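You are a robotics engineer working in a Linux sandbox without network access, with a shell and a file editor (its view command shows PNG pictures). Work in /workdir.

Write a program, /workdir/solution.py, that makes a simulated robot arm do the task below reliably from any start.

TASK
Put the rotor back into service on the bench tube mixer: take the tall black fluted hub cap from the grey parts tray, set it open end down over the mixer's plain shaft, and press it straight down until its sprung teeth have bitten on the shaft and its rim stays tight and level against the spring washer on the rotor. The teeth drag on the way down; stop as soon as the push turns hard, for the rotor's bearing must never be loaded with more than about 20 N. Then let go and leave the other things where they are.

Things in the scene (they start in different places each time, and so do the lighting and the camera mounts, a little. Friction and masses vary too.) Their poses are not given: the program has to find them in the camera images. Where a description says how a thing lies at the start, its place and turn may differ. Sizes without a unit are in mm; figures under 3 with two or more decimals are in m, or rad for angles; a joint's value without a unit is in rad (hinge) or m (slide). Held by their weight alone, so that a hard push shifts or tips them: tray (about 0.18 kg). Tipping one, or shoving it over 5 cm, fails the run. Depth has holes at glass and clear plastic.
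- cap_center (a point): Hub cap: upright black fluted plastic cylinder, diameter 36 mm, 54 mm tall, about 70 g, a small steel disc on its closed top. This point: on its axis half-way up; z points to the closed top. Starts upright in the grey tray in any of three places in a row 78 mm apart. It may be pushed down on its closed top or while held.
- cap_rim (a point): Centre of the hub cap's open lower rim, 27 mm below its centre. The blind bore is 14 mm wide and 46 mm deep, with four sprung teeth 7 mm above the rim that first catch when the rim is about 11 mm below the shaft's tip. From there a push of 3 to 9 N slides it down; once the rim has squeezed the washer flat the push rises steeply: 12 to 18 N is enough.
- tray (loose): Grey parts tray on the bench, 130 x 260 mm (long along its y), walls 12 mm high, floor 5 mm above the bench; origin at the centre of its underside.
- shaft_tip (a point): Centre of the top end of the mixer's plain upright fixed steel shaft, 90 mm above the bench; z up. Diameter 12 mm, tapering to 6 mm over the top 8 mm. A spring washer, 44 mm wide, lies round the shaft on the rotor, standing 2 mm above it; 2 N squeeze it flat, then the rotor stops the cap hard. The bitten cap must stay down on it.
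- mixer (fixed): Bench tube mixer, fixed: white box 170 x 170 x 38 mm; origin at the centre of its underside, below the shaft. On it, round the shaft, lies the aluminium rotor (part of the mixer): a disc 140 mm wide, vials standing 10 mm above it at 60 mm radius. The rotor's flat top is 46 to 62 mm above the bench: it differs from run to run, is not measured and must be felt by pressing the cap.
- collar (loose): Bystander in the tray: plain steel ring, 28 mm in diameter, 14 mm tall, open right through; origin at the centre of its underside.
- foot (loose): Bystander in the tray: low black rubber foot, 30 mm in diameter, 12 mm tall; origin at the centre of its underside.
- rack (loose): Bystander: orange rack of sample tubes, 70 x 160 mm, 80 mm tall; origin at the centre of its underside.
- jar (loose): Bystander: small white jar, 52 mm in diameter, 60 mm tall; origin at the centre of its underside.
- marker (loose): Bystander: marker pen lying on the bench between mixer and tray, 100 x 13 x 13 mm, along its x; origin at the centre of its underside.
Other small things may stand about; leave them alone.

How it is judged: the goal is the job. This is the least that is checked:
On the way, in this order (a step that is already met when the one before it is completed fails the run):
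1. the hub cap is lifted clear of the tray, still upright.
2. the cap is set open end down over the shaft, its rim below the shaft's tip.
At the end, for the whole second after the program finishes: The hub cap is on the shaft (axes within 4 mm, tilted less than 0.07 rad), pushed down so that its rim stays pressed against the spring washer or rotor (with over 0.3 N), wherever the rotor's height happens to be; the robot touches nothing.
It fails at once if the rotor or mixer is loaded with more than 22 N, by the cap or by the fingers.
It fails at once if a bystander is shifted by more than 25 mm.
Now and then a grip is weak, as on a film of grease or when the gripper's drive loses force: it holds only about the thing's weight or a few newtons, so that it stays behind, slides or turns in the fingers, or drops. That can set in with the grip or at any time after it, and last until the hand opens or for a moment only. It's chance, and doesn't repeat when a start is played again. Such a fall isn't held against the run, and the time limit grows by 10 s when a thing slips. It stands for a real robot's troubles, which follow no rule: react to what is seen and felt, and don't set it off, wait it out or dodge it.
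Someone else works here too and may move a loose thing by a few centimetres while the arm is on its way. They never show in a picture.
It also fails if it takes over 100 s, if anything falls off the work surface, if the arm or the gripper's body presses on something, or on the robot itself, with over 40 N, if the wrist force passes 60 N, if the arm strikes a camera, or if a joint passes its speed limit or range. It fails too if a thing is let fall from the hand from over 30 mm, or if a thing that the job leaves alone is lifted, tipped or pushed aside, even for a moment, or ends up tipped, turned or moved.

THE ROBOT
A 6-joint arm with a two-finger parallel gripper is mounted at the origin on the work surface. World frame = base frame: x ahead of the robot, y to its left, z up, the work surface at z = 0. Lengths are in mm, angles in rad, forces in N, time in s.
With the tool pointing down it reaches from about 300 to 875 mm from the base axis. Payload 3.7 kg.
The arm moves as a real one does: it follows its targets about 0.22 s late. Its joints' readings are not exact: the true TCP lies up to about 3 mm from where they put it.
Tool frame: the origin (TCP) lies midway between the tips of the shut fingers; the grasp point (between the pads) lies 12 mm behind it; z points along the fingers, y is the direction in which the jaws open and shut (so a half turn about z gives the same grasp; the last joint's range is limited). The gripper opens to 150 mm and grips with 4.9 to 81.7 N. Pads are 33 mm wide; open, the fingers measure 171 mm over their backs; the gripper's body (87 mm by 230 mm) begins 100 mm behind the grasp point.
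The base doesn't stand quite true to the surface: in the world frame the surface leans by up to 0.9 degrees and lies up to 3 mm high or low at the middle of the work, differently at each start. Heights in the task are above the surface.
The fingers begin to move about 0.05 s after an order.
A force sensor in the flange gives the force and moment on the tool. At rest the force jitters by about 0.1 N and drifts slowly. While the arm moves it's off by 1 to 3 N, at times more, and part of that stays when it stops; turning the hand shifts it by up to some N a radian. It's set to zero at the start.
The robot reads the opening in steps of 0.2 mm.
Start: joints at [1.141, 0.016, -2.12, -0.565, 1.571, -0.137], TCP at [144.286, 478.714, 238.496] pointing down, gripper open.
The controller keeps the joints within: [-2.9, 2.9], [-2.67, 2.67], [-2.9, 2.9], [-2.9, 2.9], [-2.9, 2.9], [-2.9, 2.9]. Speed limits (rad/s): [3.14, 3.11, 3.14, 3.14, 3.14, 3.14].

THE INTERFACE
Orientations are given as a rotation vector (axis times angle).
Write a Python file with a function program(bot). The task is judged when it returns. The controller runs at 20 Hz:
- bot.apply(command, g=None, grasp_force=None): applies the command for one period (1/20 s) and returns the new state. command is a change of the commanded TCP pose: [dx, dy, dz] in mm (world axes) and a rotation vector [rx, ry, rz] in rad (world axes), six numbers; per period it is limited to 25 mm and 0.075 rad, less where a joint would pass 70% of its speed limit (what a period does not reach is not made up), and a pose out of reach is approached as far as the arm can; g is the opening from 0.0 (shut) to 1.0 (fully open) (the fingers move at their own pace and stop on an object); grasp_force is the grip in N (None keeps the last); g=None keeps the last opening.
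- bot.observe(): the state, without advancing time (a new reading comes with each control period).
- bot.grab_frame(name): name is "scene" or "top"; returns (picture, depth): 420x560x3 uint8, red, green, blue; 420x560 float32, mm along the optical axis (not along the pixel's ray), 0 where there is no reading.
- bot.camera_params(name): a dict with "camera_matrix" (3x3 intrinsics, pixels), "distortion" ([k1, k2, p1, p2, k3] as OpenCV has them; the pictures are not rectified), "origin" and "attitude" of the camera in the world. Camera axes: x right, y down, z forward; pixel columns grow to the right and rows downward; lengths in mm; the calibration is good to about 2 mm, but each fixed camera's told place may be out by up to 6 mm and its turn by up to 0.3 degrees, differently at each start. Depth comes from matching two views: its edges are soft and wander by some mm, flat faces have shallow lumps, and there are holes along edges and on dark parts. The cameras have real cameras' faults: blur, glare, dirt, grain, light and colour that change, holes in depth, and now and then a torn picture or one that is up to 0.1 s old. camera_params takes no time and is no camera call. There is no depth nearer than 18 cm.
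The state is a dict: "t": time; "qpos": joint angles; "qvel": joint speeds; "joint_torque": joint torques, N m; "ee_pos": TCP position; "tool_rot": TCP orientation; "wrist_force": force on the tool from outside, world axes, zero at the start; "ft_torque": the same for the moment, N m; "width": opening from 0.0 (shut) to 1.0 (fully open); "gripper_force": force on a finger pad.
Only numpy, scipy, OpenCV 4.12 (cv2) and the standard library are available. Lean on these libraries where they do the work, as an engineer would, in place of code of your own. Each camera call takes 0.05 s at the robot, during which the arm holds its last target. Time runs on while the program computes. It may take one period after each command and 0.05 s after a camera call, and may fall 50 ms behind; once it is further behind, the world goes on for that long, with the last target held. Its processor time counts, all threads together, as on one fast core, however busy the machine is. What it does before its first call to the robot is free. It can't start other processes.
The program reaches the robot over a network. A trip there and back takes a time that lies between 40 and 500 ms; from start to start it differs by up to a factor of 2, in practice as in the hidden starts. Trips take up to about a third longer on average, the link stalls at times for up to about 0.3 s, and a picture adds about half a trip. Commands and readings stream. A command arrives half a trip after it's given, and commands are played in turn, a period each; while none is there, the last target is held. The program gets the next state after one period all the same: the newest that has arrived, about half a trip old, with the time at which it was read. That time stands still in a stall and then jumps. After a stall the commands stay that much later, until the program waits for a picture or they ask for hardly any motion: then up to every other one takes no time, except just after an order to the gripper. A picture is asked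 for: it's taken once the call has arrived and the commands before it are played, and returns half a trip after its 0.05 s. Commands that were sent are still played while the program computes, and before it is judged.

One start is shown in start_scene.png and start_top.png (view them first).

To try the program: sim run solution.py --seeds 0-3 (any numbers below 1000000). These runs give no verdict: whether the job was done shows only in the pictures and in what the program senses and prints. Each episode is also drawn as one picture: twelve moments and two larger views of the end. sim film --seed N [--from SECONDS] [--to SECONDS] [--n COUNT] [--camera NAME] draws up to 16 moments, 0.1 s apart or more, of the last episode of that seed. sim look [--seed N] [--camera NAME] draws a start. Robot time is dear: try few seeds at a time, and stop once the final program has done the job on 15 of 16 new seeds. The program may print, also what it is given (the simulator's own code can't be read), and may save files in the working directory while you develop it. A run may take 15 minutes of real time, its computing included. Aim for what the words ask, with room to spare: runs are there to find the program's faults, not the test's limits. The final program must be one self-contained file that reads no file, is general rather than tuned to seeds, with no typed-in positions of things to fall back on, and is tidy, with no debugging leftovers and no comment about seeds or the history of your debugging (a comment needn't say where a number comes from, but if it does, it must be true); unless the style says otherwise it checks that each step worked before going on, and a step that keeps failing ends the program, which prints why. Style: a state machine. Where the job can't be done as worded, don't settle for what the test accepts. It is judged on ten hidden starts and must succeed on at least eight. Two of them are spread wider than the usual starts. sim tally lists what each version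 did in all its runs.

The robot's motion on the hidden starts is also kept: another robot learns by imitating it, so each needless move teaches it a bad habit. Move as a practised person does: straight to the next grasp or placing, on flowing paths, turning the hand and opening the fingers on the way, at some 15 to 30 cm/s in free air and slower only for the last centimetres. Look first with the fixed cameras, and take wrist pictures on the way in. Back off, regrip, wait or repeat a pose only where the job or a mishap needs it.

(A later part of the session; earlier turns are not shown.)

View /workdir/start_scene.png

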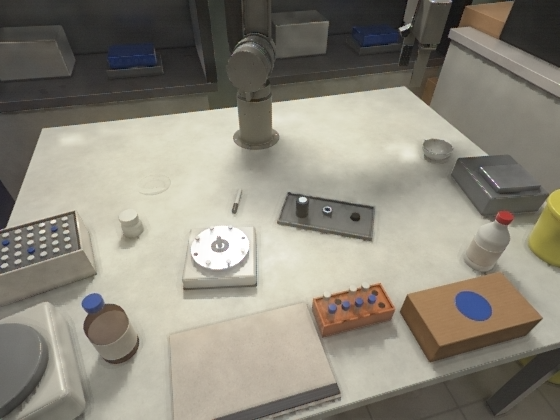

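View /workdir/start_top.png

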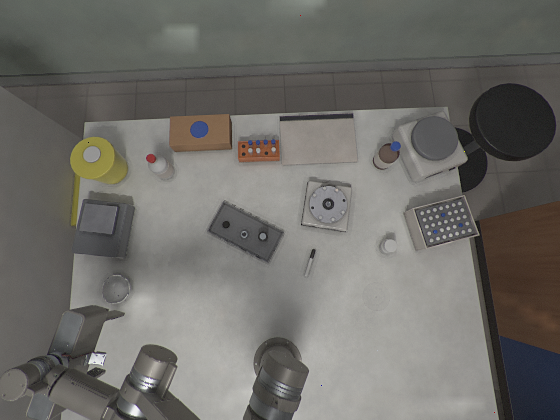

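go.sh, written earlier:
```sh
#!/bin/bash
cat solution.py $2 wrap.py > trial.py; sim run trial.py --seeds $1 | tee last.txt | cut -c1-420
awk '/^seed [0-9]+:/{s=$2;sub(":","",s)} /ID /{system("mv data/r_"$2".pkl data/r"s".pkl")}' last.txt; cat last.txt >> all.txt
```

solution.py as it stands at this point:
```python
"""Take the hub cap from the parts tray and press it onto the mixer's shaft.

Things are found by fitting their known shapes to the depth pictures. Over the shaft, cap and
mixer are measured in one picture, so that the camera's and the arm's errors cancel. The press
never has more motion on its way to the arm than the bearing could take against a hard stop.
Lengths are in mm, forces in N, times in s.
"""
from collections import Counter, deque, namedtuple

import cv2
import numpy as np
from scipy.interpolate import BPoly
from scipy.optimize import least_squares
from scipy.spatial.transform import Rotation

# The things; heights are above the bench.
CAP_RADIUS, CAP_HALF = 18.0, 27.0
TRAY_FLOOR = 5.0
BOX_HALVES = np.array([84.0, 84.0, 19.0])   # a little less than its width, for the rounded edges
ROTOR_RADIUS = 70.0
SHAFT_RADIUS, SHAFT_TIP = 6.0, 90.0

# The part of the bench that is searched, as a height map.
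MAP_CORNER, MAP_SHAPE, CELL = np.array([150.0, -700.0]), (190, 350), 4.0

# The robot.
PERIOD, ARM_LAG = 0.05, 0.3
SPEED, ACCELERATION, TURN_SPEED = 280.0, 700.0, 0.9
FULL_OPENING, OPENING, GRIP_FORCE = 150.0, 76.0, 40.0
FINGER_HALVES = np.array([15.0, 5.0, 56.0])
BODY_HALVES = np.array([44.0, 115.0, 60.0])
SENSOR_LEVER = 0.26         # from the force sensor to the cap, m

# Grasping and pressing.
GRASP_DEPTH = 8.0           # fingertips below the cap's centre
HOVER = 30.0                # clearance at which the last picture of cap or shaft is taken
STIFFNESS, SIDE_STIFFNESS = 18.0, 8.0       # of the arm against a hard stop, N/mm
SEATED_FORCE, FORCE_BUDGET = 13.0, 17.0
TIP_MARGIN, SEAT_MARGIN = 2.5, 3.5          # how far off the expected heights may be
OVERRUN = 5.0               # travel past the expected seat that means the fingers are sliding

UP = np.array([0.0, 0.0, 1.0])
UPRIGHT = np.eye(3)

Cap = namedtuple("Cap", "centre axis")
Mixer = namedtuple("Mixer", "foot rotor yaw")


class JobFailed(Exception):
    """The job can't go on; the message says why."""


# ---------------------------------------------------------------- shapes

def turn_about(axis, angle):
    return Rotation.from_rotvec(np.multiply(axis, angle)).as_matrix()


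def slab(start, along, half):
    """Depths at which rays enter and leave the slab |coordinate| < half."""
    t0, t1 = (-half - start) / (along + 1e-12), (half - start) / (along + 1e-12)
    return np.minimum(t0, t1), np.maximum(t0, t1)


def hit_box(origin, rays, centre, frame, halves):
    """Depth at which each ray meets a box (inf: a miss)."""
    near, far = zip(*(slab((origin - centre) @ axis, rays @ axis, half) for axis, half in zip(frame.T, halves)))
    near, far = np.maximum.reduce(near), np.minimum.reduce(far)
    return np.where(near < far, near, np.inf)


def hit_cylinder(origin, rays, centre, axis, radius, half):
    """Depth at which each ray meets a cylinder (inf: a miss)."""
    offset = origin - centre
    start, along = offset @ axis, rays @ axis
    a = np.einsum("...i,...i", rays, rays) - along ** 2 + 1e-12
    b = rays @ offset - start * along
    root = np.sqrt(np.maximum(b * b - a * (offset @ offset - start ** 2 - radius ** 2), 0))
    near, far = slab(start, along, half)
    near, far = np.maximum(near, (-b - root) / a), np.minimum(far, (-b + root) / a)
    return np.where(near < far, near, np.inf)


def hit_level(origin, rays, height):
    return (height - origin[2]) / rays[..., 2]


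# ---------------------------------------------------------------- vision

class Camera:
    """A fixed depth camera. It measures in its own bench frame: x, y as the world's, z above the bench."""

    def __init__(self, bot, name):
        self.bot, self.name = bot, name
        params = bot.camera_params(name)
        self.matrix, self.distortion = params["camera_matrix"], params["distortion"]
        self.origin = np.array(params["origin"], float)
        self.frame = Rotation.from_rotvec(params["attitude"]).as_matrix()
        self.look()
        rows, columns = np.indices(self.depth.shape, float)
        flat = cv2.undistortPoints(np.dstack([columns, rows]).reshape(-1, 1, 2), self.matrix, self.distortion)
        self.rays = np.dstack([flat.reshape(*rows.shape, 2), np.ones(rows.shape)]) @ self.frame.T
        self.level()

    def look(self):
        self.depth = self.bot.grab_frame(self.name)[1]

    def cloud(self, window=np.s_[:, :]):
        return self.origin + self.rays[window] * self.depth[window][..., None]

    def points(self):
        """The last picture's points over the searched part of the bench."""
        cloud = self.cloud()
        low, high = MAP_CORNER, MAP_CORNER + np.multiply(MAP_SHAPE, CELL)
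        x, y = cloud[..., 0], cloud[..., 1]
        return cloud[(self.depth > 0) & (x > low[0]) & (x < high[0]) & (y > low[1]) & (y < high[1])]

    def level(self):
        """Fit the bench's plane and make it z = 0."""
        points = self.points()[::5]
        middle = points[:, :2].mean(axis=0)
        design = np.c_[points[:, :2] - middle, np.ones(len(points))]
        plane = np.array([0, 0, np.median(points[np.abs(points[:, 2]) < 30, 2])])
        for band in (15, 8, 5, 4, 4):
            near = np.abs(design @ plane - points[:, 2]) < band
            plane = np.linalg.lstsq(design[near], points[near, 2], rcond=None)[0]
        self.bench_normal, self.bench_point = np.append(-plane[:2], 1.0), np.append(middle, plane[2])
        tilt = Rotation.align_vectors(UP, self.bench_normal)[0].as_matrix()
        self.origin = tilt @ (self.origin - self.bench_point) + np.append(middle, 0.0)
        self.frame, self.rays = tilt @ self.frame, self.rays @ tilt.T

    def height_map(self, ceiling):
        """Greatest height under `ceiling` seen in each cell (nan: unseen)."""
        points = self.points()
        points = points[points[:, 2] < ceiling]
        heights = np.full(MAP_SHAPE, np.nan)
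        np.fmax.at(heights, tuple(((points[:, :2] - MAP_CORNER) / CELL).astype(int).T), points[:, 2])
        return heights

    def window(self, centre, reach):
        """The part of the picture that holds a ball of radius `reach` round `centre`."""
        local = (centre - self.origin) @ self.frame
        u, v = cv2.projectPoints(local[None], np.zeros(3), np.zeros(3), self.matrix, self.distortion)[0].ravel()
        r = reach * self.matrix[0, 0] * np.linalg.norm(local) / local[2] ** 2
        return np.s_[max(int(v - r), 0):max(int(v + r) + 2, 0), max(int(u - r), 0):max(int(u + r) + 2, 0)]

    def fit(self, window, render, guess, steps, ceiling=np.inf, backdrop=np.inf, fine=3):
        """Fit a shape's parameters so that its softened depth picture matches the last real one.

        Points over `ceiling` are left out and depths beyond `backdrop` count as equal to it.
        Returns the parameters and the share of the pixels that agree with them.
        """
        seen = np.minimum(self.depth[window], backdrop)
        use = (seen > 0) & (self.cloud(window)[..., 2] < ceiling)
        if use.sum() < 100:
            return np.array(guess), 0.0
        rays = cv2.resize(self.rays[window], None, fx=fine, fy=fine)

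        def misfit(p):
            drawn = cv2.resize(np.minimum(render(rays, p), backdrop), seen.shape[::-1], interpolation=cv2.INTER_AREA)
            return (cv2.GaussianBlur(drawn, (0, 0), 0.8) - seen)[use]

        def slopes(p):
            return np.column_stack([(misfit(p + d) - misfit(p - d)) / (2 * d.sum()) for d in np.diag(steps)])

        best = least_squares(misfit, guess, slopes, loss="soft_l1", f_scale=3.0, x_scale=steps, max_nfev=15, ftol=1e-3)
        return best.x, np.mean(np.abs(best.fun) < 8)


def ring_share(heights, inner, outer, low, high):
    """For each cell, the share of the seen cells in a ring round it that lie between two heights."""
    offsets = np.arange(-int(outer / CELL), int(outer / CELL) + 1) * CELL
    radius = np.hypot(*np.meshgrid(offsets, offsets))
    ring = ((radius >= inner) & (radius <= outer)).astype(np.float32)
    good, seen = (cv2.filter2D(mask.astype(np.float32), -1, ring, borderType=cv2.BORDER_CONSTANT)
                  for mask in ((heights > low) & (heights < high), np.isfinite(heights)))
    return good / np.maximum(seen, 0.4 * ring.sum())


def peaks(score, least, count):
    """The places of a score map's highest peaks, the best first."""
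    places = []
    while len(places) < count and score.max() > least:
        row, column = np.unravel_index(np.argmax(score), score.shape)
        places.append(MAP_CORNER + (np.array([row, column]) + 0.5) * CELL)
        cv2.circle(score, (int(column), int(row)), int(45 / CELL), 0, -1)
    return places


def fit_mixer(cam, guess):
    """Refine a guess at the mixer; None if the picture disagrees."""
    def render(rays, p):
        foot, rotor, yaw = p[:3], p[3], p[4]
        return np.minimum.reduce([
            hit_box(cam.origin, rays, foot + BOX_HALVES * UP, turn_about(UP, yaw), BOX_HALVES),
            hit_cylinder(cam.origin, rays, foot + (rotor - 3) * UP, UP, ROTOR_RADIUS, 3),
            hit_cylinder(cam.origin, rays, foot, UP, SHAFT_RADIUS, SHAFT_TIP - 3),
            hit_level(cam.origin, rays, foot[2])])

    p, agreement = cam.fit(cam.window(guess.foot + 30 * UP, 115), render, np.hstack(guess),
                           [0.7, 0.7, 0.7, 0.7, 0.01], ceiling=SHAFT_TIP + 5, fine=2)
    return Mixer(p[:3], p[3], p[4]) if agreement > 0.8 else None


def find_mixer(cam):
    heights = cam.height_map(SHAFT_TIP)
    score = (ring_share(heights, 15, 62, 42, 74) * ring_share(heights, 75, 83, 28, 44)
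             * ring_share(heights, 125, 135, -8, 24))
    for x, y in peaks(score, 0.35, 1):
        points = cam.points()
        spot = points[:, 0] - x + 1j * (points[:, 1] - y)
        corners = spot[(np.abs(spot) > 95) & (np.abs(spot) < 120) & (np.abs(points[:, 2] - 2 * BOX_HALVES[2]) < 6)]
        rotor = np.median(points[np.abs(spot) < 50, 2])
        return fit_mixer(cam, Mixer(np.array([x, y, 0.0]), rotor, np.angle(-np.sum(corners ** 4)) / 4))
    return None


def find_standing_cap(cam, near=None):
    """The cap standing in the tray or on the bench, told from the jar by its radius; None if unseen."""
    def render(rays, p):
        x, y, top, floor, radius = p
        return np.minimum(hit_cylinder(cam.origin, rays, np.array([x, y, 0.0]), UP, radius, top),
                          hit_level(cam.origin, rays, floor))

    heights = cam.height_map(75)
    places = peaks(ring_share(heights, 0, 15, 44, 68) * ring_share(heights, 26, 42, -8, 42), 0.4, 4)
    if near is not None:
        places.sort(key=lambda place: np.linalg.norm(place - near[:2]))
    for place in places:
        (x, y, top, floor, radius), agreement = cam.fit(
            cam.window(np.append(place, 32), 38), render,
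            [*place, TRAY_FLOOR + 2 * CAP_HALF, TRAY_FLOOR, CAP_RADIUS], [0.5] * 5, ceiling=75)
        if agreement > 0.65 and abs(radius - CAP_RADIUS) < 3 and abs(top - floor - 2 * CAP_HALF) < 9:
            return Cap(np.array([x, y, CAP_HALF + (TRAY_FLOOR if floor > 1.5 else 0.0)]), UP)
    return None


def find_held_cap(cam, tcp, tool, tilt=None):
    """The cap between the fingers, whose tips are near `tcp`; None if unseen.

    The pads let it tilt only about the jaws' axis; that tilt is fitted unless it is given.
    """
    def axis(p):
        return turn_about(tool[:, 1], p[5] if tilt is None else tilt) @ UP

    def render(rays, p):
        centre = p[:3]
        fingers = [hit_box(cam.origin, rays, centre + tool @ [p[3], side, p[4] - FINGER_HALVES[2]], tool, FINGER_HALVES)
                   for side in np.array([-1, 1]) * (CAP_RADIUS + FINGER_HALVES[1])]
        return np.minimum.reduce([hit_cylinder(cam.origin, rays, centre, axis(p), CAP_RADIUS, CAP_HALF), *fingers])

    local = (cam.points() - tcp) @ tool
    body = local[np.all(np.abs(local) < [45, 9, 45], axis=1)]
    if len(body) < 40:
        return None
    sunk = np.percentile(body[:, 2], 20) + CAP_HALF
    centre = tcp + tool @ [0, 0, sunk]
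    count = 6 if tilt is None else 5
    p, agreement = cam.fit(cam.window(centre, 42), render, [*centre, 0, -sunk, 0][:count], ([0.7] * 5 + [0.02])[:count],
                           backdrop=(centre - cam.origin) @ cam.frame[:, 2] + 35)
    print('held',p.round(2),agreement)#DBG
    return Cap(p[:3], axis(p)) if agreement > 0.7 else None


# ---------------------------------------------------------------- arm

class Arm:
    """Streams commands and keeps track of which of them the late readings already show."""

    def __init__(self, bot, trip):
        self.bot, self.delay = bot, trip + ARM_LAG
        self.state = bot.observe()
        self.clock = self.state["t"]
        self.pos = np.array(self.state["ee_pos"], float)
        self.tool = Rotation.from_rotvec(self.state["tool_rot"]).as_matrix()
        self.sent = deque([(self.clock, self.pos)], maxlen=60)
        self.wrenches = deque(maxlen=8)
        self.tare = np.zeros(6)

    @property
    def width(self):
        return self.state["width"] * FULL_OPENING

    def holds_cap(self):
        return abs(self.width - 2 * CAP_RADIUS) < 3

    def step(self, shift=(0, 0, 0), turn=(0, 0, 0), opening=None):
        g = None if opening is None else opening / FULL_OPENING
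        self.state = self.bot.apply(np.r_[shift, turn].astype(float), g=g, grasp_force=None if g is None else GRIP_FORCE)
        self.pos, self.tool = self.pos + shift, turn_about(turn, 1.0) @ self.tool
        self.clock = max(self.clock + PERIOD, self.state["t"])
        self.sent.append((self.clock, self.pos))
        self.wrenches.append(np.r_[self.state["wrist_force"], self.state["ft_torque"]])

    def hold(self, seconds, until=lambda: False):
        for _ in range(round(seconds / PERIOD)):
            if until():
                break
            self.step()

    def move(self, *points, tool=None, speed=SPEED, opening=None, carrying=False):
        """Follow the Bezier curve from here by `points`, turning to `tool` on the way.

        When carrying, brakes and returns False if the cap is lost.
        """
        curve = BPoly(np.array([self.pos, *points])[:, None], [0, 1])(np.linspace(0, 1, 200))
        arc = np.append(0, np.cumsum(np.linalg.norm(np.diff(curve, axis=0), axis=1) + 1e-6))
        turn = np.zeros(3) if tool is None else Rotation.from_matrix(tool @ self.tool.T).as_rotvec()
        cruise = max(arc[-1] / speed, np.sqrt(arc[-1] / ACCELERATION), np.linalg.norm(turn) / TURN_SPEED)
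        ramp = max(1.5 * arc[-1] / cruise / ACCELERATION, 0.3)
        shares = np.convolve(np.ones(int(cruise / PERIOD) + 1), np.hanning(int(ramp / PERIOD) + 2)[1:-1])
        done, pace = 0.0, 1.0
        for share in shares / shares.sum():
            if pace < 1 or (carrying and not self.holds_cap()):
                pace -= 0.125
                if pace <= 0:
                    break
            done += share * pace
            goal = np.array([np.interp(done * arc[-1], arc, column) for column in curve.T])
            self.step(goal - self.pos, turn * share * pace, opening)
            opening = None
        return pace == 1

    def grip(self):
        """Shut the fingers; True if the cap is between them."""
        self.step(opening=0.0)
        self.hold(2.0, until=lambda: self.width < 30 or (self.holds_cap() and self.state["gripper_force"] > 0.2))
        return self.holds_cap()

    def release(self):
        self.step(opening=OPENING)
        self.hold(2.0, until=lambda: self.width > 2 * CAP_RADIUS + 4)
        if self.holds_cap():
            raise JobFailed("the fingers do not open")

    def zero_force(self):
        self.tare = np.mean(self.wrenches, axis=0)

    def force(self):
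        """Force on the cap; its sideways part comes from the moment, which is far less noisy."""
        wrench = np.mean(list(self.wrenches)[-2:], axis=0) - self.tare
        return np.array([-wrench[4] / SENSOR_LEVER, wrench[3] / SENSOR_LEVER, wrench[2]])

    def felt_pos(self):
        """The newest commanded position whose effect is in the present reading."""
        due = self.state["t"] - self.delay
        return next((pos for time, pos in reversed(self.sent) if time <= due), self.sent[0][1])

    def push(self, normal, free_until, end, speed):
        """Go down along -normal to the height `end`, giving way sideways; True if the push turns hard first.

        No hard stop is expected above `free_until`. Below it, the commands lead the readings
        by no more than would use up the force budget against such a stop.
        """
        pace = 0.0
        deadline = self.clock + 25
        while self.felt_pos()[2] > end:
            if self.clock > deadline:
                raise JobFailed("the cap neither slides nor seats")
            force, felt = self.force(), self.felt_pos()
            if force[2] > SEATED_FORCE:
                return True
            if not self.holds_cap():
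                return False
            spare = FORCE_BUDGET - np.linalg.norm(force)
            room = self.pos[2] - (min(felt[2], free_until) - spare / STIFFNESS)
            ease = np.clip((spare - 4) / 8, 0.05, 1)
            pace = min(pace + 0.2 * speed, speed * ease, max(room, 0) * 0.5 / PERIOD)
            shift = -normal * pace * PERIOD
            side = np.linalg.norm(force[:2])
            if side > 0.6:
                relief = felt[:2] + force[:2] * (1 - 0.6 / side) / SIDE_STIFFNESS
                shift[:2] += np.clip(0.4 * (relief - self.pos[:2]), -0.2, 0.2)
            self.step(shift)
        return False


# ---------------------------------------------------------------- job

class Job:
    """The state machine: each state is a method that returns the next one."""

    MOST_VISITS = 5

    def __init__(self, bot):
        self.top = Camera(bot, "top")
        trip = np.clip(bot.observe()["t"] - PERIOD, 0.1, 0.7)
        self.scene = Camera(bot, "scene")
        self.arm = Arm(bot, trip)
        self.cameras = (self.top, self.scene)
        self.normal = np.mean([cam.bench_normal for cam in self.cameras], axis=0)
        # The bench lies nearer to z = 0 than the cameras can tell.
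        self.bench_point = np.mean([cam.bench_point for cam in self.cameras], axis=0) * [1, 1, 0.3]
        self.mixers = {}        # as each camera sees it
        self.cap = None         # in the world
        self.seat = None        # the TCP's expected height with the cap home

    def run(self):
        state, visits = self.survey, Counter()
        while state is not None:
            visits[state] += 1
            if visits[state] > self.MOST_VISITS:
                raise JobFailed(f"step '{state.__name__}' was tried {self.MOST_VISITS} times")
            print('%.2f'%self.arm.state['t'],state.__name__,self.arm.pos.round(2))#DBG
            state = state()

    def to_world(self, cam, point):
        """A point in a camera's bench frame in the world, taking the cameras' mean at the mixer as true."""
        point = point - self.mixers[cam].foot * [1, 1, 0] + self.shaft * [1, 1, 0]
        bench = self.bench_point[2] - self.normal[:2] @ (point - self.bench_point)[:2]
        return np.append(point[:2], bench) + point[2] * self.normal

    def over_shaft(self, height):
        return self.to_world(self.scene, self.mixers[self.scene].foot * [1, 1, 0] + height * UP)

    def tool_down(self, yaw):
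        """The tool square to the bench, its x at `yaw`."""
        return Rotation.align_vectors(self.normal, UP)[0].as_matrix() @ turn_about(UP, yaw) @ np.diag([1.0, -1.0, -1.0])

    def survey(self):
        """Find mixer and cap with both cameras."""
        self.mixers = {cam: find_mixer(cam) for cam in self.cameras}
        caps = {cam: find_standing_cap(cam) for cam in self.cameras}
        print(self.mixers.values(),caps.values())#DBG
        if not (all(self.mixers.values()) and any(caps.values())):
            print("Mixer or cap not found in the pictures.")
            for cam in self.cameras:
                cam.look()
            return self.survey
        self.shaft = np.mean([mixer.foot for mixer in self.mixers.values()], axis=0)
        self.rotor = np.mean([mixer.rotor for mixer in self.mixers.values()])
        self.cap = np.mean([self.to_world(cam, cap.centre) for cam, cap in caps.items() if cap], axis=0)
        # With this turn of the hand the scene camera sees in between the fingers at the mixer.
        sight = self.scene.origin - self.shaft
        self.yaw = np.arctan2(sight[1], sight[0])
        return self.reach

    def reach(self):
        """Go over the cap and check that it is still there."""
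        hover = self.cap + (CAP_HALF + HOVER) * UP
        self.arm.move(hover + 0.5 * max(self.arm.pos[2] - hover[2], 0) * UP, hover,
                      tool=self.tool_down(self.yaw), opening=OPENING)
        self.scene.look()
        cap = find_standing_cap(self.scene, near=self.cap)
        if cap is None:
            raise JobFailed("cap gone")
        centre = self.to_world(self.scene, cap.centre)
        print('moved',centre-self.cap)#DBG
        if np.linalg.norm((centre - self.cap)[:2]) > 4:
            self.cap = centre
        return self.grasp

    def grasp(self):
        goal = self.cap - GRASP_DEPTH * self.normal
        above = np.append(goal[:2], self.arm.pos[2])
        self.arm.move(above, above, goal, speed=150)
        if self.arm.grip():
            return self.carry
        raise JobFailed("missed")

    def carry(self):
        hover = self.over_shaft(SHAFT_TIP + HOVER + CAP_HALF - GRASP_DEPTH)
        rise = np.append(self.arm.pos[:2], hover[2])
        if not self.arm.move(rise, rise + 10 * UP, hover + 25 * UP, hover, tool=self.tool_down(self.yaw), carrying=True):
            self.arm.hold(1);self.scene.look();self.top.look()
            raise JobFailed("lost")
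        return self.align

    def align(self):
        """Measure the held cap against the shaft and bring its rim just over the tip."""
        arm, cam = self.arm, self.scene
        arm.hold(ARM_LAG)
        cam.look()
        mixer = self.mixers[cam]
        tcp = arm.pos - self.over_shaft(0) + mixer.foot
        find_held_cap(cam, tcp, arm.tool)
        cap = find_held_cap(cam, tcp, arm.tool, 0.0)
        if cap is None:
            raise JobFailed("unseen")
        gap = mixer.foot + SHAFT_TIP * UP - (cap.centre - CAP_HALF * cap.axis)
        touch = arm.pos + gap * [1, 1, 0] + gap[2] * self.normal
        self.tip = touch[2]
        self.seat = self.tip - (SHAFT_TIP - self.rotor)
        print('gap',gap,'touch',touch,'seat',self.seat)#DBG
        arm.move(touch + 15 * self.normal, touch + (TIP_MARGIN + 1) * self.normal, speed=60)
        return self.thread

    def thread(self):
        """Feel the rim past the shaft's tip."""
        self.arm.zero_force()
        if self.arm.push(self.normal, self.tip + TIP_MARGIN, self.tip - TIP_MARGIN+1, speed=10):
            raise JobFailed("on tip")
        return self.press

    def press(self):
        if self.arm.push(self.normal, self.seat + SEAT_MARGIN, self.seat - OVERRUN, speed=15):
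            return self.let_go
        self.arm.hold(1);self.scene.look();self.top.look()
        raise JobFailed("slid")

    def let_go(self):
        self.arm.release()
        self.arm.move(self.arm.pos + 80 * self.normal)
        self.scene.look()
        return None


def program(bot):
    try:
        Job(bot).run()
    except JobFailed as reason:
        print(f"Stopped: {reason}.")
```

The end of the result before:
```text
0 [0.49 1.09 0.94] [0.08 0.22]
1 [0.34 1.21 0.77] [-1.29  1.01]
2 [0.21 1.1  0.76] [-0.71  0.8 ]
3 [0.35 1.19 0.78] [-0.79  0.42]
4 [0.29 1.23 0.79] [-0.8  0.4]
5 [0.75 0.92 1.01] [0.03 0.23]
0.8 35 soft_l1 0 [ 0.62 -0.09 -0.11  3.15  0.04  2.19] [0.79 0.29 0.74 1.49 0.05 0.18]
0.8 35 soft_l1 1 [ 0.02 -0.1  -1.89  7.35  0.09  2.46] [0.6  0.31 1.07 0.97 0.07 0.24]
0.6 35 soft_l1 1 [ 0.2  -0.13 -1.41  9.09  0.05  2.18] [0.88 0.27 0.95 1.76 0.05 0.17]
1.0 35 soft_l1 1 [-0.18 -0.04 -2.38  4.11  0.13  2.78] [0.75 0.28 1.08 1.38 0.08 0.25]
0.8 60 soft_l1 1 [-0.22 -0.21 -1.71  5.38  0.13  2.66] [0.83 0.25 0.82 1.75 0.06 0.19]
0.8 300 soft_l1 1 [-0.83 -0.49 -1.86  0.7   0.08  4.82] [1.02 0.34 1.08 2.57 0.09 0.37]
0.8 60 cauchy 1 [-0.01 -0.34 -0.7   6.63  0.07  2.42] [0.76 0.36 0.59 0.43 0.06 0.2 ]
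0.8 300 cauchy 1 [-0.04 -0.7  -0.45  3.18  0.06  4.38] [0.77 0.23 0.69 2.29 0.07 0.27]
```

```bash
cd /workdir; cat > ed1.py <<'E'
s=open('solution.py').read()
def between(a,b,new):
    global s
    i=s.index(a);j=s.index(b,i);s=s[:i]+new+s[j:]
def rep(a,b):
    global s
    assert s.count(a)==1,a
    s=s.replace(a,b)
between('    def fit(self','def ring_share','''    def fit(self, window, render, guess, steps, ceiling=np.inf, backdrop=np.inf, fine=3):
        """Fit a shape's parameters so that its softened depth picture matches the last real one.

        Points over `ceiling` are left out and depths beyond `backdrop` count as equal to it.
        Returns the parameters and the share of the pixels that agree with them.
        """
        seen = np.minimum(self.depth[window], backdrop)
        use = (seen > 0) & (self.cloud(window)[..., 2] < ceiling)
        if use.sum() < 100:
            return np.array(guess), 0.0
        rays = cv2.resize(self.rays[window], None, fx=fine, fy=fine)

        def misfit(p):
            drawn = cv2.resize(render(rays, p), seen.shape[::-1], interpolation=cv2.INTER_AREA)
            return (np.minimum(cv2.GaussianBlur(drawn, (0, 0), 0.75), backdrop) - seen)[use]

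        def slopes(p):
            return np.column_stack([(misfit(p + d) - misfit(p - d)) / (2 * d.sum()) for d in np.diag(steps)])

        best = least_squares(misfit, guess, slopes, loss="cauchy", f_scale=5.0, x_scale=steps, max_nfev=20, ftol=1e-3)
        return best.x, np.mean(np.abs(best.fun) < 8)


''')
between('def fit_mixer','def find_standing_cap','''def find_mixer(cam):
    """The mixer, with the height of its rotor; None if unseen."""
    heights = cam.height_map(SHAFT_TIP)
    score = (ring_share(heights, 15, 62, 42, 74) * ring_share(heights, 75, 83, 28, 44)
             * ring_share(heights, 125, 135, -8, 24))
    points = cam.points()
    for x, y in peaks(score, 0.3, 2):
        spot = points[:, 0] - x + 1j * (points[:, 1] - y)
        corners = spot[(np.abs(spot) > 95) & (np.abs(spot) < 120) & (np.abs(points[:, 2] - 2 * BOX_HALVES[2]) < 6)]
        guess = [x, y, 0.0, np.median(points[np.abs(spot) < 55, 2]), np.angle(-np.sum(corners ** 4)) / 4]
        p, agreement = cam.fit(cam.window(np.array([x, y, 30]), 115),
                               lambda rays, p: hit_mixer(cam.origin, rays, Mixer(p[:3], *p[3:])),
                               guess, [0.7, 0.7, 0.7, 0.7, 0.01], ceiling=SHAFT_TIP + 5, fine=2)
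        if agreement > 0.8:
            return Mixer(p[:3], *p[3:])
    return None


''')
rep('''

# ---------------------------------------------------------------- vision''','''

def hit_mixer(origin, rays, mixer):
    return np.minimum.reduce([
        hit_box(origin, rays, mixer.foot + BOX_HALVES * UP, turn_about(UP, mixer.yaw), BOX_HALVES),
        hit_cylinder(origin, rays, mixer.foot + (mixer.rotor - 3) * UP, UP, ROTOR_RADIUS, 3),
        hit_cylinder(origin, rays, mixer.foot, UP, SHAFT_RADIUS, SHAFT_TIP - 3),
        hit_level(origin, rays, mixer.foot[2])])


# ---------------------------------------------------------------- vision''')
rep('np.array([84.0, 84.0, 19.0])   # a little less than its width, for the rounded edges','np.array([85.0, 85.0, 19.0])')
between('def find_held_cap','# ---------------------------------------------------------------- arm','''def find_cap_at_mixer(cam, mixer, tool, held, tilted=False):
    """The cap over or on the shaft, between the fingers if `held`; None if unseen.

    The pads let it tilt only about the jaws' axis; that tilt is fitted too if `tilted`.
    """
    scenery = None

    def cap_of(p):
        return Cap(p[:3], turn_about(tool[:, 1], p[-1] if tilted else 0.0) @ UP)

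    def render(rays, p):
        nonlocal scenery
        if scenery is None:
            scenery = hit_mixer(cam.origin, rays, mixer)
        shapes = [scenery, hit_cylinder(cam.origin, rays, *cap_of(p), CAP_RADIUS, CAP_HALF)]
        for side in (-1, 1) if held else ():
            finger = p[:3] + tool @ [p[3], side * (CAP_RADIUS + FINGER_HALVES[1]), p[4] - FINGER_HALVES[2]]
            shapes.append(hit_box(cam.origin, rays, finger, tool, FINGER_HALVES))
        return np.minimum.reduce(shapes)

    points = cam.points() - mixer.foot
    body = points[np.all(np.abs(points[:, :2] @ tool[:2, :2]) < [40, 8], axis=1)
                  & (points[:, 2] > SHAFT_TIP + 3) & (points[:, 2] < SHAFT_TIP + 100)]
    if len(body) < 15:
        return None
    guess = list(mixer.foot + (np.percentile(body[:, 2], 75) - CAP_HALF) * UP) + [0.0, GRASP_DEPTH / 2] * held
    steps = [0.7] * len(guess) + [0.02] * tilted
    p = np.array(guess + [0.0] * tilted)
    for coarseness, fine in ((5, 1), (1, 3)):
        scenery = None
        p, agreement = cam.fit(cam.window(p[:3], 42), render, p, coarseness * np.array(steps),
                               backdrop=(p[:3] - cam.origin) @ cam.frame[:, 2] + 35, fine=fine)
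    print('fit',p.round(2),agreement)#DBG
    return cap_of(p) if agreement > 0.85 else None


''')
between('    def push(self','# ---------------------------------------------------------------- job','''    def push(self, normal, end, free_until, hard=SEATED_FORCE):
        """Go down along -normal to the height `end`, giving way sideways; True if the push turns `hard` first.

        No hard stop is expected above `free_until`. Below it, the commands lead the readings
        by no more than would use up the force budget against such a stop.
        """
        pace = 0.0
        deadline = self.clock + 25
        while self.pos[2] > end and self.holds_cap():
            if self.clock > deadline:
                raise JobFailed("the cap neither slides nor seats")
            force, felt = self.force(), self.felt_pos()
            if force[2] > hard:
                return True
            spare = FORCE_BUDGET - np.linalg.norm(force)
            room = self.pos[2] - (min(felt[2], free_until) - spare / STIFFNESS)
            ease = np.clip((spare - 6) / 7, 0.05, 1)
            pace = min(pace + 0.2 * SLIDE_SPEED, SLIDE_SPEED * ease, max(room, 0) * 0.6 / PERIOD)
            shift = -normal * pace * PERIOD
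            # Friction under a pressed rim is no sign of being off centre.
            side, slack = np.linalg.norm(force[:2]), max(0.6, 0.4 * force[2] - 0.5)
            if side > slack:
                relief = felt[:2] + force[:2] * (1 - slack / side) / SIDE_STIFFNESS
                shift[:2] += np.clip(0.4 * (relief - self.pos[:2]), -0.2, 0.2)
            self.step(shift)
        return False


''')
between('    def force(self','    def felt_pos','''    def force(self):
        """Force on the cap with the tool down; its sideways part comes from the far less noisy moment."""
        wrench = np.mean(list(self.wrenches)[-2:], axis=0) - self.tare
        return np.array([-wrench[4] / SENSOR_LEVER, wrench[3] / SENSOR_LEVER, wrench[2]])

''')
rep('''opening=None, carrying=False):''','''opening=None, abort=lambda: False):''')
rep('When carrying, brakes and returns False if the cap is lost.','Brakes and returns False as soon as `abort` says so.')
rep('(carrying and not self.holds_cap())','abort()')
rep('''    def step(self''','''    def lost_cap(self):
        return not self.holds_cap()

    def step(self''')
rep('HOVER = 30.0 ','HOVER = 26.0 ')
rep('18.0, 8.0   ','17.0, 6.0   ')
rep('13.0, 17.0','12.5, 18.0')
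rep('TIP_MARGIN, SEAT_MARGIN = 2.5, 3.5','TIP_MARGIN, SEAT_MARGIN = 2.0, 3.0')
rep('OVERRUN = 5.0','OVERRUN = 6.0')
rep('SHAFT_TIP = 6.0, 90.0\n','SHAFT_TIP = 6.0, 90.0\nBITE_DEPTH = 11.0           # of the rim below the tip, when the teeth catch\n')
between('    def reach(self','def program','''    def reach(self):
        """Go over the cap and check that it is still there."""
        hover = self.cap + (CAP_HALF + HOVER) * UP
        self.arm.move(hover + 0.5 * max(self.arm.pos[2] - hover[2], 0) * UP, hover,
                      tool=self.tool_down(self.yaw), opening=OPENING)
        self.scene.look()
        cap = find_standing_cap(self.scene, near=self.cap)
        if cap is None:
            return self.search
        centre = self.to_world(self.scene, cap.centre)
        moved = np.linalg.norm((centre - self.cap)[:2])
        print('moved',centre-self.cap)#DBG
        if moved > 4:
            self.cap = centre
        return self.grasp if moved < 60 else self.reach

    def grasp(self):
        arm = self.arm
        goal = self.cap - GRASP_DEPTH * self.normal
        above = np.append(goal[:2], arm.pos[2])
        arm.zero_force()
        if arm.move(above, above, goal, speed=150, abort=lambda: arm.force()[2] > 8) and arm.grip():
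            return self.carry
        print("The cap was missed.")
        arm.release()
        arm.move(above)
        return self.search

    def carry(self):
        hover = self.over_shaft(SHAFT_TIP + HOVER + CAP_HALF - GRASP_DEPTH)
        rise = np.append(self.arm.pos[:2], hover[2])
        self.arm.move(rise, rise + 10 * UP, hover + 25 * UP, hover, tool=self.tool_down(self.yaw), abort=self.arm.lost_cap)
        return self.align

    def align(self):
        """Measure the held cap against the shaft and bring its rim just over the tip."""
        arm = self.arm
        arm.hold(ARM_LAG)
        if arm.lost_cap():
            return self.search
        gap = self.measure_gap(held=True)
        if gap is None:
            return self.align
        find_cap_at_mixer(self.scene,self.mixers[self.scene],arm.tool,True,True)#DBG
        # The camera is least sure along its line of sight, so further tries are spread along it.
        touch = arm.state["ee_pos"] + gap + RETRY_OFFSETS[self.tip_misses] * arm.tool[:, 0]
        self.tip = touch[2]
        arm.move(touch + 15 * self.normal, touch + TIP_MARGIN * self.normal, speed=70, abort=arm.lost_cap)
        return self.thread

    def thread(self):
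        """Feel the rim past the shaft's tip, then slide the cap down until its teeth bite."""
        arm = self.arm
        arm.zero_force()
        passed = self.tip - TIP_MARGIN - FORCE_BUDGET / STIFFNESS
        bitten = self.tip - BITE_DEPTH - 3
        blocked = arm.push(self.normal, passed, self.tip + TIP_MARGIN, hard=7.0) or arm.push(self.normal, bitten, bitten)
        if arm.lost_cap():
            return self.search
        gap = self.measure_gap(held=True)
        if gap is None or gap[2] < 5:
            print("The rim did not go over the shaft's tip.")
            self.tip_misses = (self.tip_misses + blocked) % len(RETRY_OFFSETS)
            arm.move(arm.pos + (self.tip + 12 - arm.pos[2]) * self.normal, speed=70)
            return self.align
        tip = arm.state["ee_pos"][2] + gap[2]
        print('tips',self.tip,tip,'seat',(self.tip+tip)/2-90+self.rotor)#DBG
        # Two measurements that agree are averaged; otherwise the cap has slid in the fingers.
        self.tip = (self.tip + tip) / 2 if abs(tip - self.tip) < 3 else tip
        return self.press

    def press(self):
        """Slide the cap down until the push turns hard, which it must do at the rotor's height."""
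        seat = self.tip - (SHAFT_TIP - self.rotor)
        hard = self.arm.push(self.normal, seat - OVERRUN, seat + SEAT_MARGIN)
        self.seated = hard and self.arm.pos[2] < seat + SEAT_MARGIN
        print('PRESS',hard,self.arm.state['ee_pos'][2]-seat,self.arm.pos[2]-seat)#DBG
        return self.let_go

    def let_go(self):
        self.arm.release()
        clear = self.over_shaft(SHAFT_TIP + 2 * CAP_HALF + HOVER)[2]
        self.arm.move(self.arm.pos + (clear - self.arm.pos[2]) * self.normal)
        return self.inspect

    def inspect(self):
        """Done if the cap was felt to seat and is seen to have stayed down."""
        gap = self.measure_gap(held=False)
        if gap is None:
            return self.inspect if self.seated else self.search
        proud = SHAFT_TIP - gap[2] - self.rotor
        print('proud',proud)#DBG
        if self.seated and proud < 3:
            print("The cap is seated on the rotor.")
            return None
        print("The cap is not home yet.")
        self.cap = self.over_shaft(self.rotor + max(proud, 0) + CAP_HALF)
        return self.regrip

    def regrip(self):
        """Take hold of the cap where it sits on the shaft."""
        arm = self.arm
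        goal = self.cap - GRASP_DEPTH * self.normal
        goal[:2] = arm.pos[:2] + (goal[2] - arm.pos[2]) * self.normal[:2]
        arm.move(goal, speed=150)
        arm.hold(arm.delay + 0.3)
        arm.zero_force()
        gap = self.measure_gap(held=True) if arm.grip() else None
        if gap is None:
            return self.let_go
        self.tip = arm.state["ee_pos"][2] + gap[2]
        return self.press

    def search(self):
        self.arm.release()
        self.arm.move(np.append(self.arm.pos[:2], max(self.arm.pos[2], 110)))
        self.scene.look()
        cap = find_standing_cap(self.scene, near=self.cap)
        if cap is None:
            self.top.look()
            return self.search
        self.cap = self.to_world(self.scene, cap.centre)
        return self.reach


''')
rep('''    def survey(self''','''    def measure_gap(self, held):
        """Take a picture; the way from the cap's rim to the shaft's tip, or None if the cap is unseen."""
        self.scene.look()
        mixer = self.mixers[self.scene]
        cap = find_cap_at_mixer(self.scene, mixer, self.arm.tool, held)
        if cap is None:
            return None
        gap = mixer.foot + SHAFT_TIP * UP - (cap.centre - CAP_HALF * UP)
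        print('gap',gap)#DBG
        return gap * [1, 1, 0] + gap[2] * self.normal

    def survey(self''')
rep('''        self.seat = None        # the TCP's expected height with the cap home
''','''        self.tip = None         # the TCP's height when the cap's rim is level with the shaft's tip
        self.tip_misses = 0
        self.seated = False
''')
rep('''
UP = np''','''RETRY_OFFSETS = (0.0, 4.0, -4.0, 8.0, -8.0)

UP = np''')
open('solution.py','w').write(s)
E
python3 ed1.py; ./go.sh 6-13 | grep -v dict_values
```

```text
seed 6: stopped at 9.53 s: the program stopped with an error, or used up its computing time (9.53 s, 0.53 s of it while the program computed)
  peaks (forces smoothed over 0.04 s; joint_speed as a share of its limit): {'wrist_N': 7.19, 'joint_speed': 0.25}
  printed:
    Traceback (most recent call last):
      File "/workdir/trial.py", line 608, in program
        try: _prog(b)
             ~~~~~^^^
      File "/workdir/trial.py", line 589, in program
        Job(bot).run()
        ~~~~~~~~~~~~^^
      File "/workdir/trial.py", line 418, in run
        state = state()
      File "/workdir/trial.py", line 518, in thread
        blocked = arm.push(self.normal, passed, self.tip + TIP_MARGIN, hard=7.0) or arm.push(self.normal, bitten, bitten)
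                  ~~~~~~~~^^^^^^^^^^^^^^^^^^^^^^^^^^^^^^^^^^^^^^^^^^^^^^^^^^^^^^
      File "/workdir/trial.py", line 378, in push
        pace = min(pace + 0.2 * SLIDE_SPEED, SLIDE_SPEED * ease, max(room, 0) * 0.6 / PERIOD)
                                ^^^^^^^^^^^
    NameError: name 'SLIDE_SPEED' is not defined
    0.89 survey [144.06 478.22 237.96]
    0.89 reach [144.06 478.22 237.96]
    moved [-1.15  1.14  0.01]
    3.43 grasp [456.77 185.11  86.89]
    5.28 carry [456.7  185.11  25.89]
    7.89 align [ 515.13 -314.36  136.42]
    fit [ 516.2  -313.01  141.27    1.28    6.69] 0.936356986100951
    gap [  0.5   -0.35 -25.17]
    fit [ 516.24 -313.03  141.42    1.1     7.23    0.  ] 0.9385515727871251
    9.38 thread [ 514.62 -304.35  117.78]
    ID 350424
seed 7: stopped at 9.26 s: the program stopped with an error, or used up its computing time (9.26 s, 0.55 s of it while the program computed)
  peaks (forces smoothed over 0.04 s; joint_speed as a share of its limit): {'wrist_N': 7.06, 'joint_speed': 0.19}
  printed:
    Traceback (most recent call last):
      File "/workdir/trial.py", line 608, in program
        try: _prog(b)
             ~~~~~^^^
      File "/workdir/trial.py", line 589, in program
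        Job(bot).run()
        ~~~~~~~~~~~~^^
      File "/workdir/trial.py", line 418, in run
        state = state()
      File "/workdir/trial.py", line 518, in thread
        blocked = arm.push(self.normal, passed, self.tip + TIP_MARGIN, hard=7.0) or arm.push(self.normal, bitten, bitten)
                  ~~~~~~~~^^^^^^^^^^^^^^^^^^^^^^^^^^^^^^^^^^^^^^^^^^^^^^^^^^^^^^
      File "/workdir/trial.py", line 378, in push
        pace = min(pace + 0.2 * SLIDE_SPEED, SLIDE_SPEED * ease, max(room, 0) * 0.6 / PERIOD)
                                ^^^^^^^^^^^
    NameError: name 'SLIDE_SPEED' is not defined
    0.86 survey [144.06 478.22 237.77]
    0.86 reach [144.06 478.22 237.77]
    moved [ 0.01 -1.11 -0.01]
    3.48 grasp [526.89 226.28  88.56]
    5.30 carry [526.96 226.38  27.56]
    7.60 align [ 553.42 -203.71  133.65]
    fit [ 550.3  -199.17  140.52    3.48    7.01] 0.9165378670788253
    gap [  3.54  -1.32 -24.4 ]
    fit [ 550.5  -199.24  140.47    3.39    4.67    0.  ] 0.9172310007524455
    9.12 thread [ 556.36 -193.72  116.07]
    ID 288744
seed 8: stopped at 8.97 s: the program stopped with an error, or used up its computing time (8.97 s, 0.44 s of it while the program computed)
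  peaks (forces smoothed over 0.04 s; joint_speed as a share of its limit): {'wrist_N': 6.82, 'joint_speed': 0.18}
  printed:
    Traceback (most recent call last):
      File "/workdir/trial.py", line 608, in program
        try: _prog(b)
             ~~~~~^^^
      File "/workdir/trial.py", line 589, in program
        Job(bot).run()
        ~~~~~~~~~~~~^^
      File "/workdir/trial.py", line 418, in run
        state = state()
      File "/workdir/trial.py", line 518, in thread
        blocked = arm.push(self.normal, passed, self.tip + TIP_MARGIN, hard=7.0) or arm.push(self.normal, bitten, bitten)
                  ~~~~~~~~^^^^^^^^^^^^^^^^^^^^^^^^^^^^^^^^^^^^^^^^^^^^^^^^^^^^^^
      File "/workdir/trial.py", line 378, in push
        pace = min(pace + 0.2 * SLIDE_SPEED, SLIDE_SPEED * ease, max(room, 0) * 0.6 / PERIOD)
                                ^^^^^^^^^^^
    NameError: name 'SLIDE_SPEED' is not defined
    0.69 survey [144.05 478.21 237.75]
    0.69 reach [144.05 478.21 237.75]
    moved [-0.44 -0.39  0.  ]
    3.34 grasp [553.66 241.09  84.12]
    5.05 carry [553.65 241.07  23.12]
    7.45 align [ 587.74 -204.88  135.63]
    fit [ 586.73 -205.56  141.81    6.07    6.8 ] 0.9120188531029065
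    gap [  4.15   1.14 -26.1 ]
    fit [ 586.87 -205.62  141.63    6.37    5.88   -0.  ] 0.9072085889570553
    8.85 thread [ 590.94 -196.42  114.67]
    ID 338639
seed 9: stopped at 10.54 s: the program stopped with an error, or used up its computing time (10.54 s, 0.59 s of it while the program computed)
  peaks (forces smoothed over 0.04 s; joint_speed as a share of its limit): {'wrist_N': 7.04, 'joint_speed': 0.21}
  printed:
    Traceback (most recent call last):
      File "/workdir/trial.py", line 608, in program
        try: _prog(b)
             ~~~~~^^^
      File "/workdir/trial.py", line 589, in program
        Job(bot).run()
        ~~~~~~~~~~~~^^
      File "/workdir/trial.py", line 418, in run
        state = state()
      File "/workdir/trial.py", line 518, in thread
        blocked = arm.push(self.normal, passed, self.tip + TIP_MARGIN, hard=7.0) or arm.push(self.normal, bitten, bitten)
                  ~~~~~~~~^^^^^^^^^^^^^^^^^^^^^^^^^^^^^^^^^^^^^^^^^^^^^^^^^^^^^^
      File "/workdir/trial.py", line 378, in push
        pace = min(pace + 0.2 * SLIDE_SPEED, SLIDE_SPEED * ease, max(room, 0) * 0.6 / PERIOD)
                                ^^^^^^^^^^^
    NameError: name 'SLIDE_SPEED' is not defined
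    1.17 survey [144.21 478.57 238.36]
    1.17 reach [144.21 478.57 238.36]
    moved [-1.34 -1.41  0.02]
    3.19 grasp [409.46 353.35  84.65]
    5.28 carry [409.4  353.32  23.65]
    8.53 align [ 508.27 -336.22  136.54]
    fit [ 499.09 -333.21  139.62    6.03    5.68] 0.9332849891225525
    gap [  4.03  -3.3  -23.29]
    fit [ 499.07 -333.18  139.45    5.64    6.64    0.01] 0.9318346627991299
    10.34 thread [ 509.27 -314.55  122.36]
    ID 323034
seed 10: stopped at 9.30 s: the program stopped with an error, or used up its computing time (9.3 s, 0.43 s of it while the program computed)
  peaks (forces smoothed over 0.04 s; joint_speed as a share of its limit): {'wrist_N': 7.56, 'joint_speed': 0.3}
  printed:
    Traceback (most recent call last):
      File "/workdir/trial.py", line 608, in program
        try: _prog(b)
             ~~~~~^^^
      File "/workdir/trial.py", line 589, in program
        Job(bot).run()
        ~~~~~~~~~~~~^^
      File "/workdir/trial.py", line 418, in run
        state = state()
      File "/workdir/trial.py", line 518, in thread
        blocked = arm.push(self.normal, passed, self.tip + TIP_MARGIN, hard=7.0) or arm.push(self.normal, bitten, bitten)
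                  ~~~~~~~~^^^^^^^^^^^^^^^^^^^^^^^^^^^^^^^^^^^^^^^^^^^^^^^^^^^^^^
      File "/workdir/trial.py", line 378, in push
        pace = min(pace + 0.2 * SLIDE_SPEED, SLIDE_SPEED * ease, max(room, 0) * 0.6 / PERIOD)
                                ^^^^^^^^^^^
    NameError: name 'SLIDE_SPEED' is not defined
    0.87 survey [144.05 478.23 237.97]
    0.87 reach [144.05 478.23 237.97]
    moved [-0.82 -1.75 -0.01]
    3.76 grasp [469.39  41.52  85.83]
    5.63 carry [469.33  41.59  24.83]
    7.63 align [ 516.18 -298.43  132.75]
    fit [ 513.76 -292.47  140.52    4.65    6.54] 0.9128843338213762
    gap [  2.38  -1.66 -24.06]
    fit [ 514.05 -292.5   140.81    4.35    6.2    -0.01] 0.9143484626647145
    9.15 thread [ 517.06 -285.89  117.03]
    ID 349682
seed 11: stopped at 9.42 s: the program stopped with an error, or used up its computing time (9.42 s, 0.43 s of it while the program computed)
  peaks (forces smoothed over 0.04 s; joint_speed as a share of its limit): {'wrist_N': 3.34, 'joint_speed': 0.18}
  printed:
    Traceback (most recent call last):
      File "/workdir/trial.py", line 608, in program
        try: _prog(b)
             ~~~~~^^^
      File "/workdir/trial.py", line 589, in program
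        Job(bot).run()
        ~~~~~~~~~~~~^^
      File "/workdir/trial.py", line 418, in run
        state = state()
      File "/workdir/trial.py", line 518, in thread
        blocked = arm.push(self.normal, passed, self.tip + TIP_MARGIN, hard=7.0) or arm.push(self.normal, bitten, bitten)
                  ~~~~~~~~^^^^^^^^^^^^^^^^^^^^^^^^^^^^^^^^^^^^^^^^^^^^^^^^^^^^^^
      File "/workdir/trial.py", line 378, in push
        pace = min(pace + 0.2 * SLIDE_SPEED, SLIDE_SPEED * ease, max(room, 0) * 0.6 / PERIOD)
                                ^^^^^^^^^^^
    NameError: name 'SLIDE_SPEED' is not defined
    0.82 survey [144.07 478.21 237.77]
    0.82 reach [144.07 478.21 237.77]
    moved [-1.21 -0.26 -0.  ]
    3.47 grasp [586.55 320.83  81.92]
    5.31 carry [586.59 320.78  20.92]
    7.81 align [ 478.39 -146.63  134.18]
    fit [ 479.84 -151.15  140.25   -0.62    6.32] 0.9224452554744526
    gap [  1.4    2.01 -24.36]
    fit [ 480.01 -151.19  140.49   -0.75    5.75   -0.04] 0.9233576642335767
    9.28 thread [ 483.25 -133.99  118.1 ]
    ID 300203
seed 12: stopped at 8.96 s: the program stopped with an error, or used up its computing time (8.96 s, 0.48 s of it while the program computed)
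  peaks (forces smoothed over 0.04 s; joint_speed as a share of its limit): {'wrist_N': 7.1, 'joint_speed': 0.18}
  printed:
    Traceback (most recent call last):
      File "/workdir/trial.py", line 608, in program
        try: _prog(b)
             ~~~~~^^^
      File "/workdir/trial.py", line 589, in program
        Job(bot).run()
        ~~~~~~~~~~~~^^
      File "/workdir/trial.py", line 418, in run
        state = state()
      File "/workdir/trial.py", line 518, in thread
        blocked = arm.push(self.normal, passed, self.tip + TIP_MARGIN, hard=7.0) or arm.push(self.normal, bitten, bitten)
                  ~~~~~~~~^^^^^^^^^^^^^^^^^^^^^^^^^^^^^^^^^^^^^^^^^^^^^^^^^^^^^^
      File "/workdir/trial.py", line 378, in push
        pace = min(pace + 0.2 * SLIDE_SPEED, SLIDE_SPEED * ease, max(room, 0) * 0.6 / PERIOD)
                                ^^^^^^^^^^^
    NameError: name 'SLIDE_SPEED' is not defined
    0.68 survey [144.06 478.21 237.76]
    0.68 reach [144.06 478.21 237.76]
    moved [ 0.03 -0.93  0.01]
    3.08 grasp [509.56 351.33  80.61]
    4.79 carry [509.68 351.27  19.61]
    7.44 align [ 544.24 -164.85  134.68]
    fit [ 542.52 -164.93  140.59    6.55    7.65] 0.9050086355785838
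    gap [  4.54  -1.75 -24.53]
    fit [ 542.44 -165.05  140.91    6.82    7.18    0.08] 0.9136442141623489
    8.84 thread [ 548.49 -159.37  115.56]
    ID 308059
seed 13: stopped at 9.50 s: the program stopped with an error, or used up its computing time (9.5 s, 0.46 s of it while the program computed)
  peaks (forces smoothed over 0.04 s; joint_speed as a share of its limit): {'wrist_N': 6.42, 'joint_speed': 0.18}
  printed:
    Traceback (most recent call last):
      File "/workdir/trial.py", line 608, in program
        try: _prog(b)
             ~~~~~^^^
      File "/workdir/trial.py", line 589, in program
        Job(bot).run()
        ~~~~~~~~~~~~^^
      File "/workdir/trial.py", line 418, in run
        state = state()
      File "/workdir/trial.py", line 518, in thread
        blocked = arm.push(self.normal, passed, self.tip + TIP_MARGIN, hard=7.0) or arm.push(self.normal, bitten, bitten)
                  ~~~~~~~~^^^^^^^^^^^^^^^^^^^^^^^^^^^^^^^^^^^^^^^^^^^^^^^^^^^^^^
      File "/workdir/trial.py", line 378, in push
        pace = min(pace + 0.2 * SLIDE_SPEED, SLIDE_SPEED * ease, max(room, 0) * 0.6 / PERIOD)
                                ^^^^^^^^^^^
    NameError: name 'SLIDE_SPEED' is not defined
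    0.81 survey [144.21 478.57 238.38]
    0.81 reach [144.21 478.57 238.38]
    moved [-1.67  1.25  0.01]
    3.77 grasp [613.87 150.94  86.4 ]
    5.53 carry [613.84 150.97  25.4 ]
    7.97 align [ 450.68 -291.2   135.48]
    fit [ 443.24 -290.34  138.07    7.04    3.66] 0.9176800748362957
    gap [  4.64  -1.61 -21.69]
    fit [ 443.25 -290.48  138.36    7.01    2.85    0.06] 0.9242282507015903
    9.38 thread [ 458.03 -284.46  119.45]
    ID 345308
seed 6 drawn, picture: /workdir/pics/film_22_6.png
seed 7 drawn, picture: /workdir/pics/film_22_7.png
seed 8 drawn, picture: /workdir/pics/film_22_8.png
seed 9 drawn, picture: /workdir/pics/film_22_9.png
seed 10 drawn, picture: /workdir/pics/film_22_10.png
seed 11 drawn, picture: /workdir/pics/film_22_11.png
seed 12 drawn, picture: /workdir/pics/film_22_12.png
seed 13 drawn, picture: /workdir/pics/film_22_13.png
8 run
```

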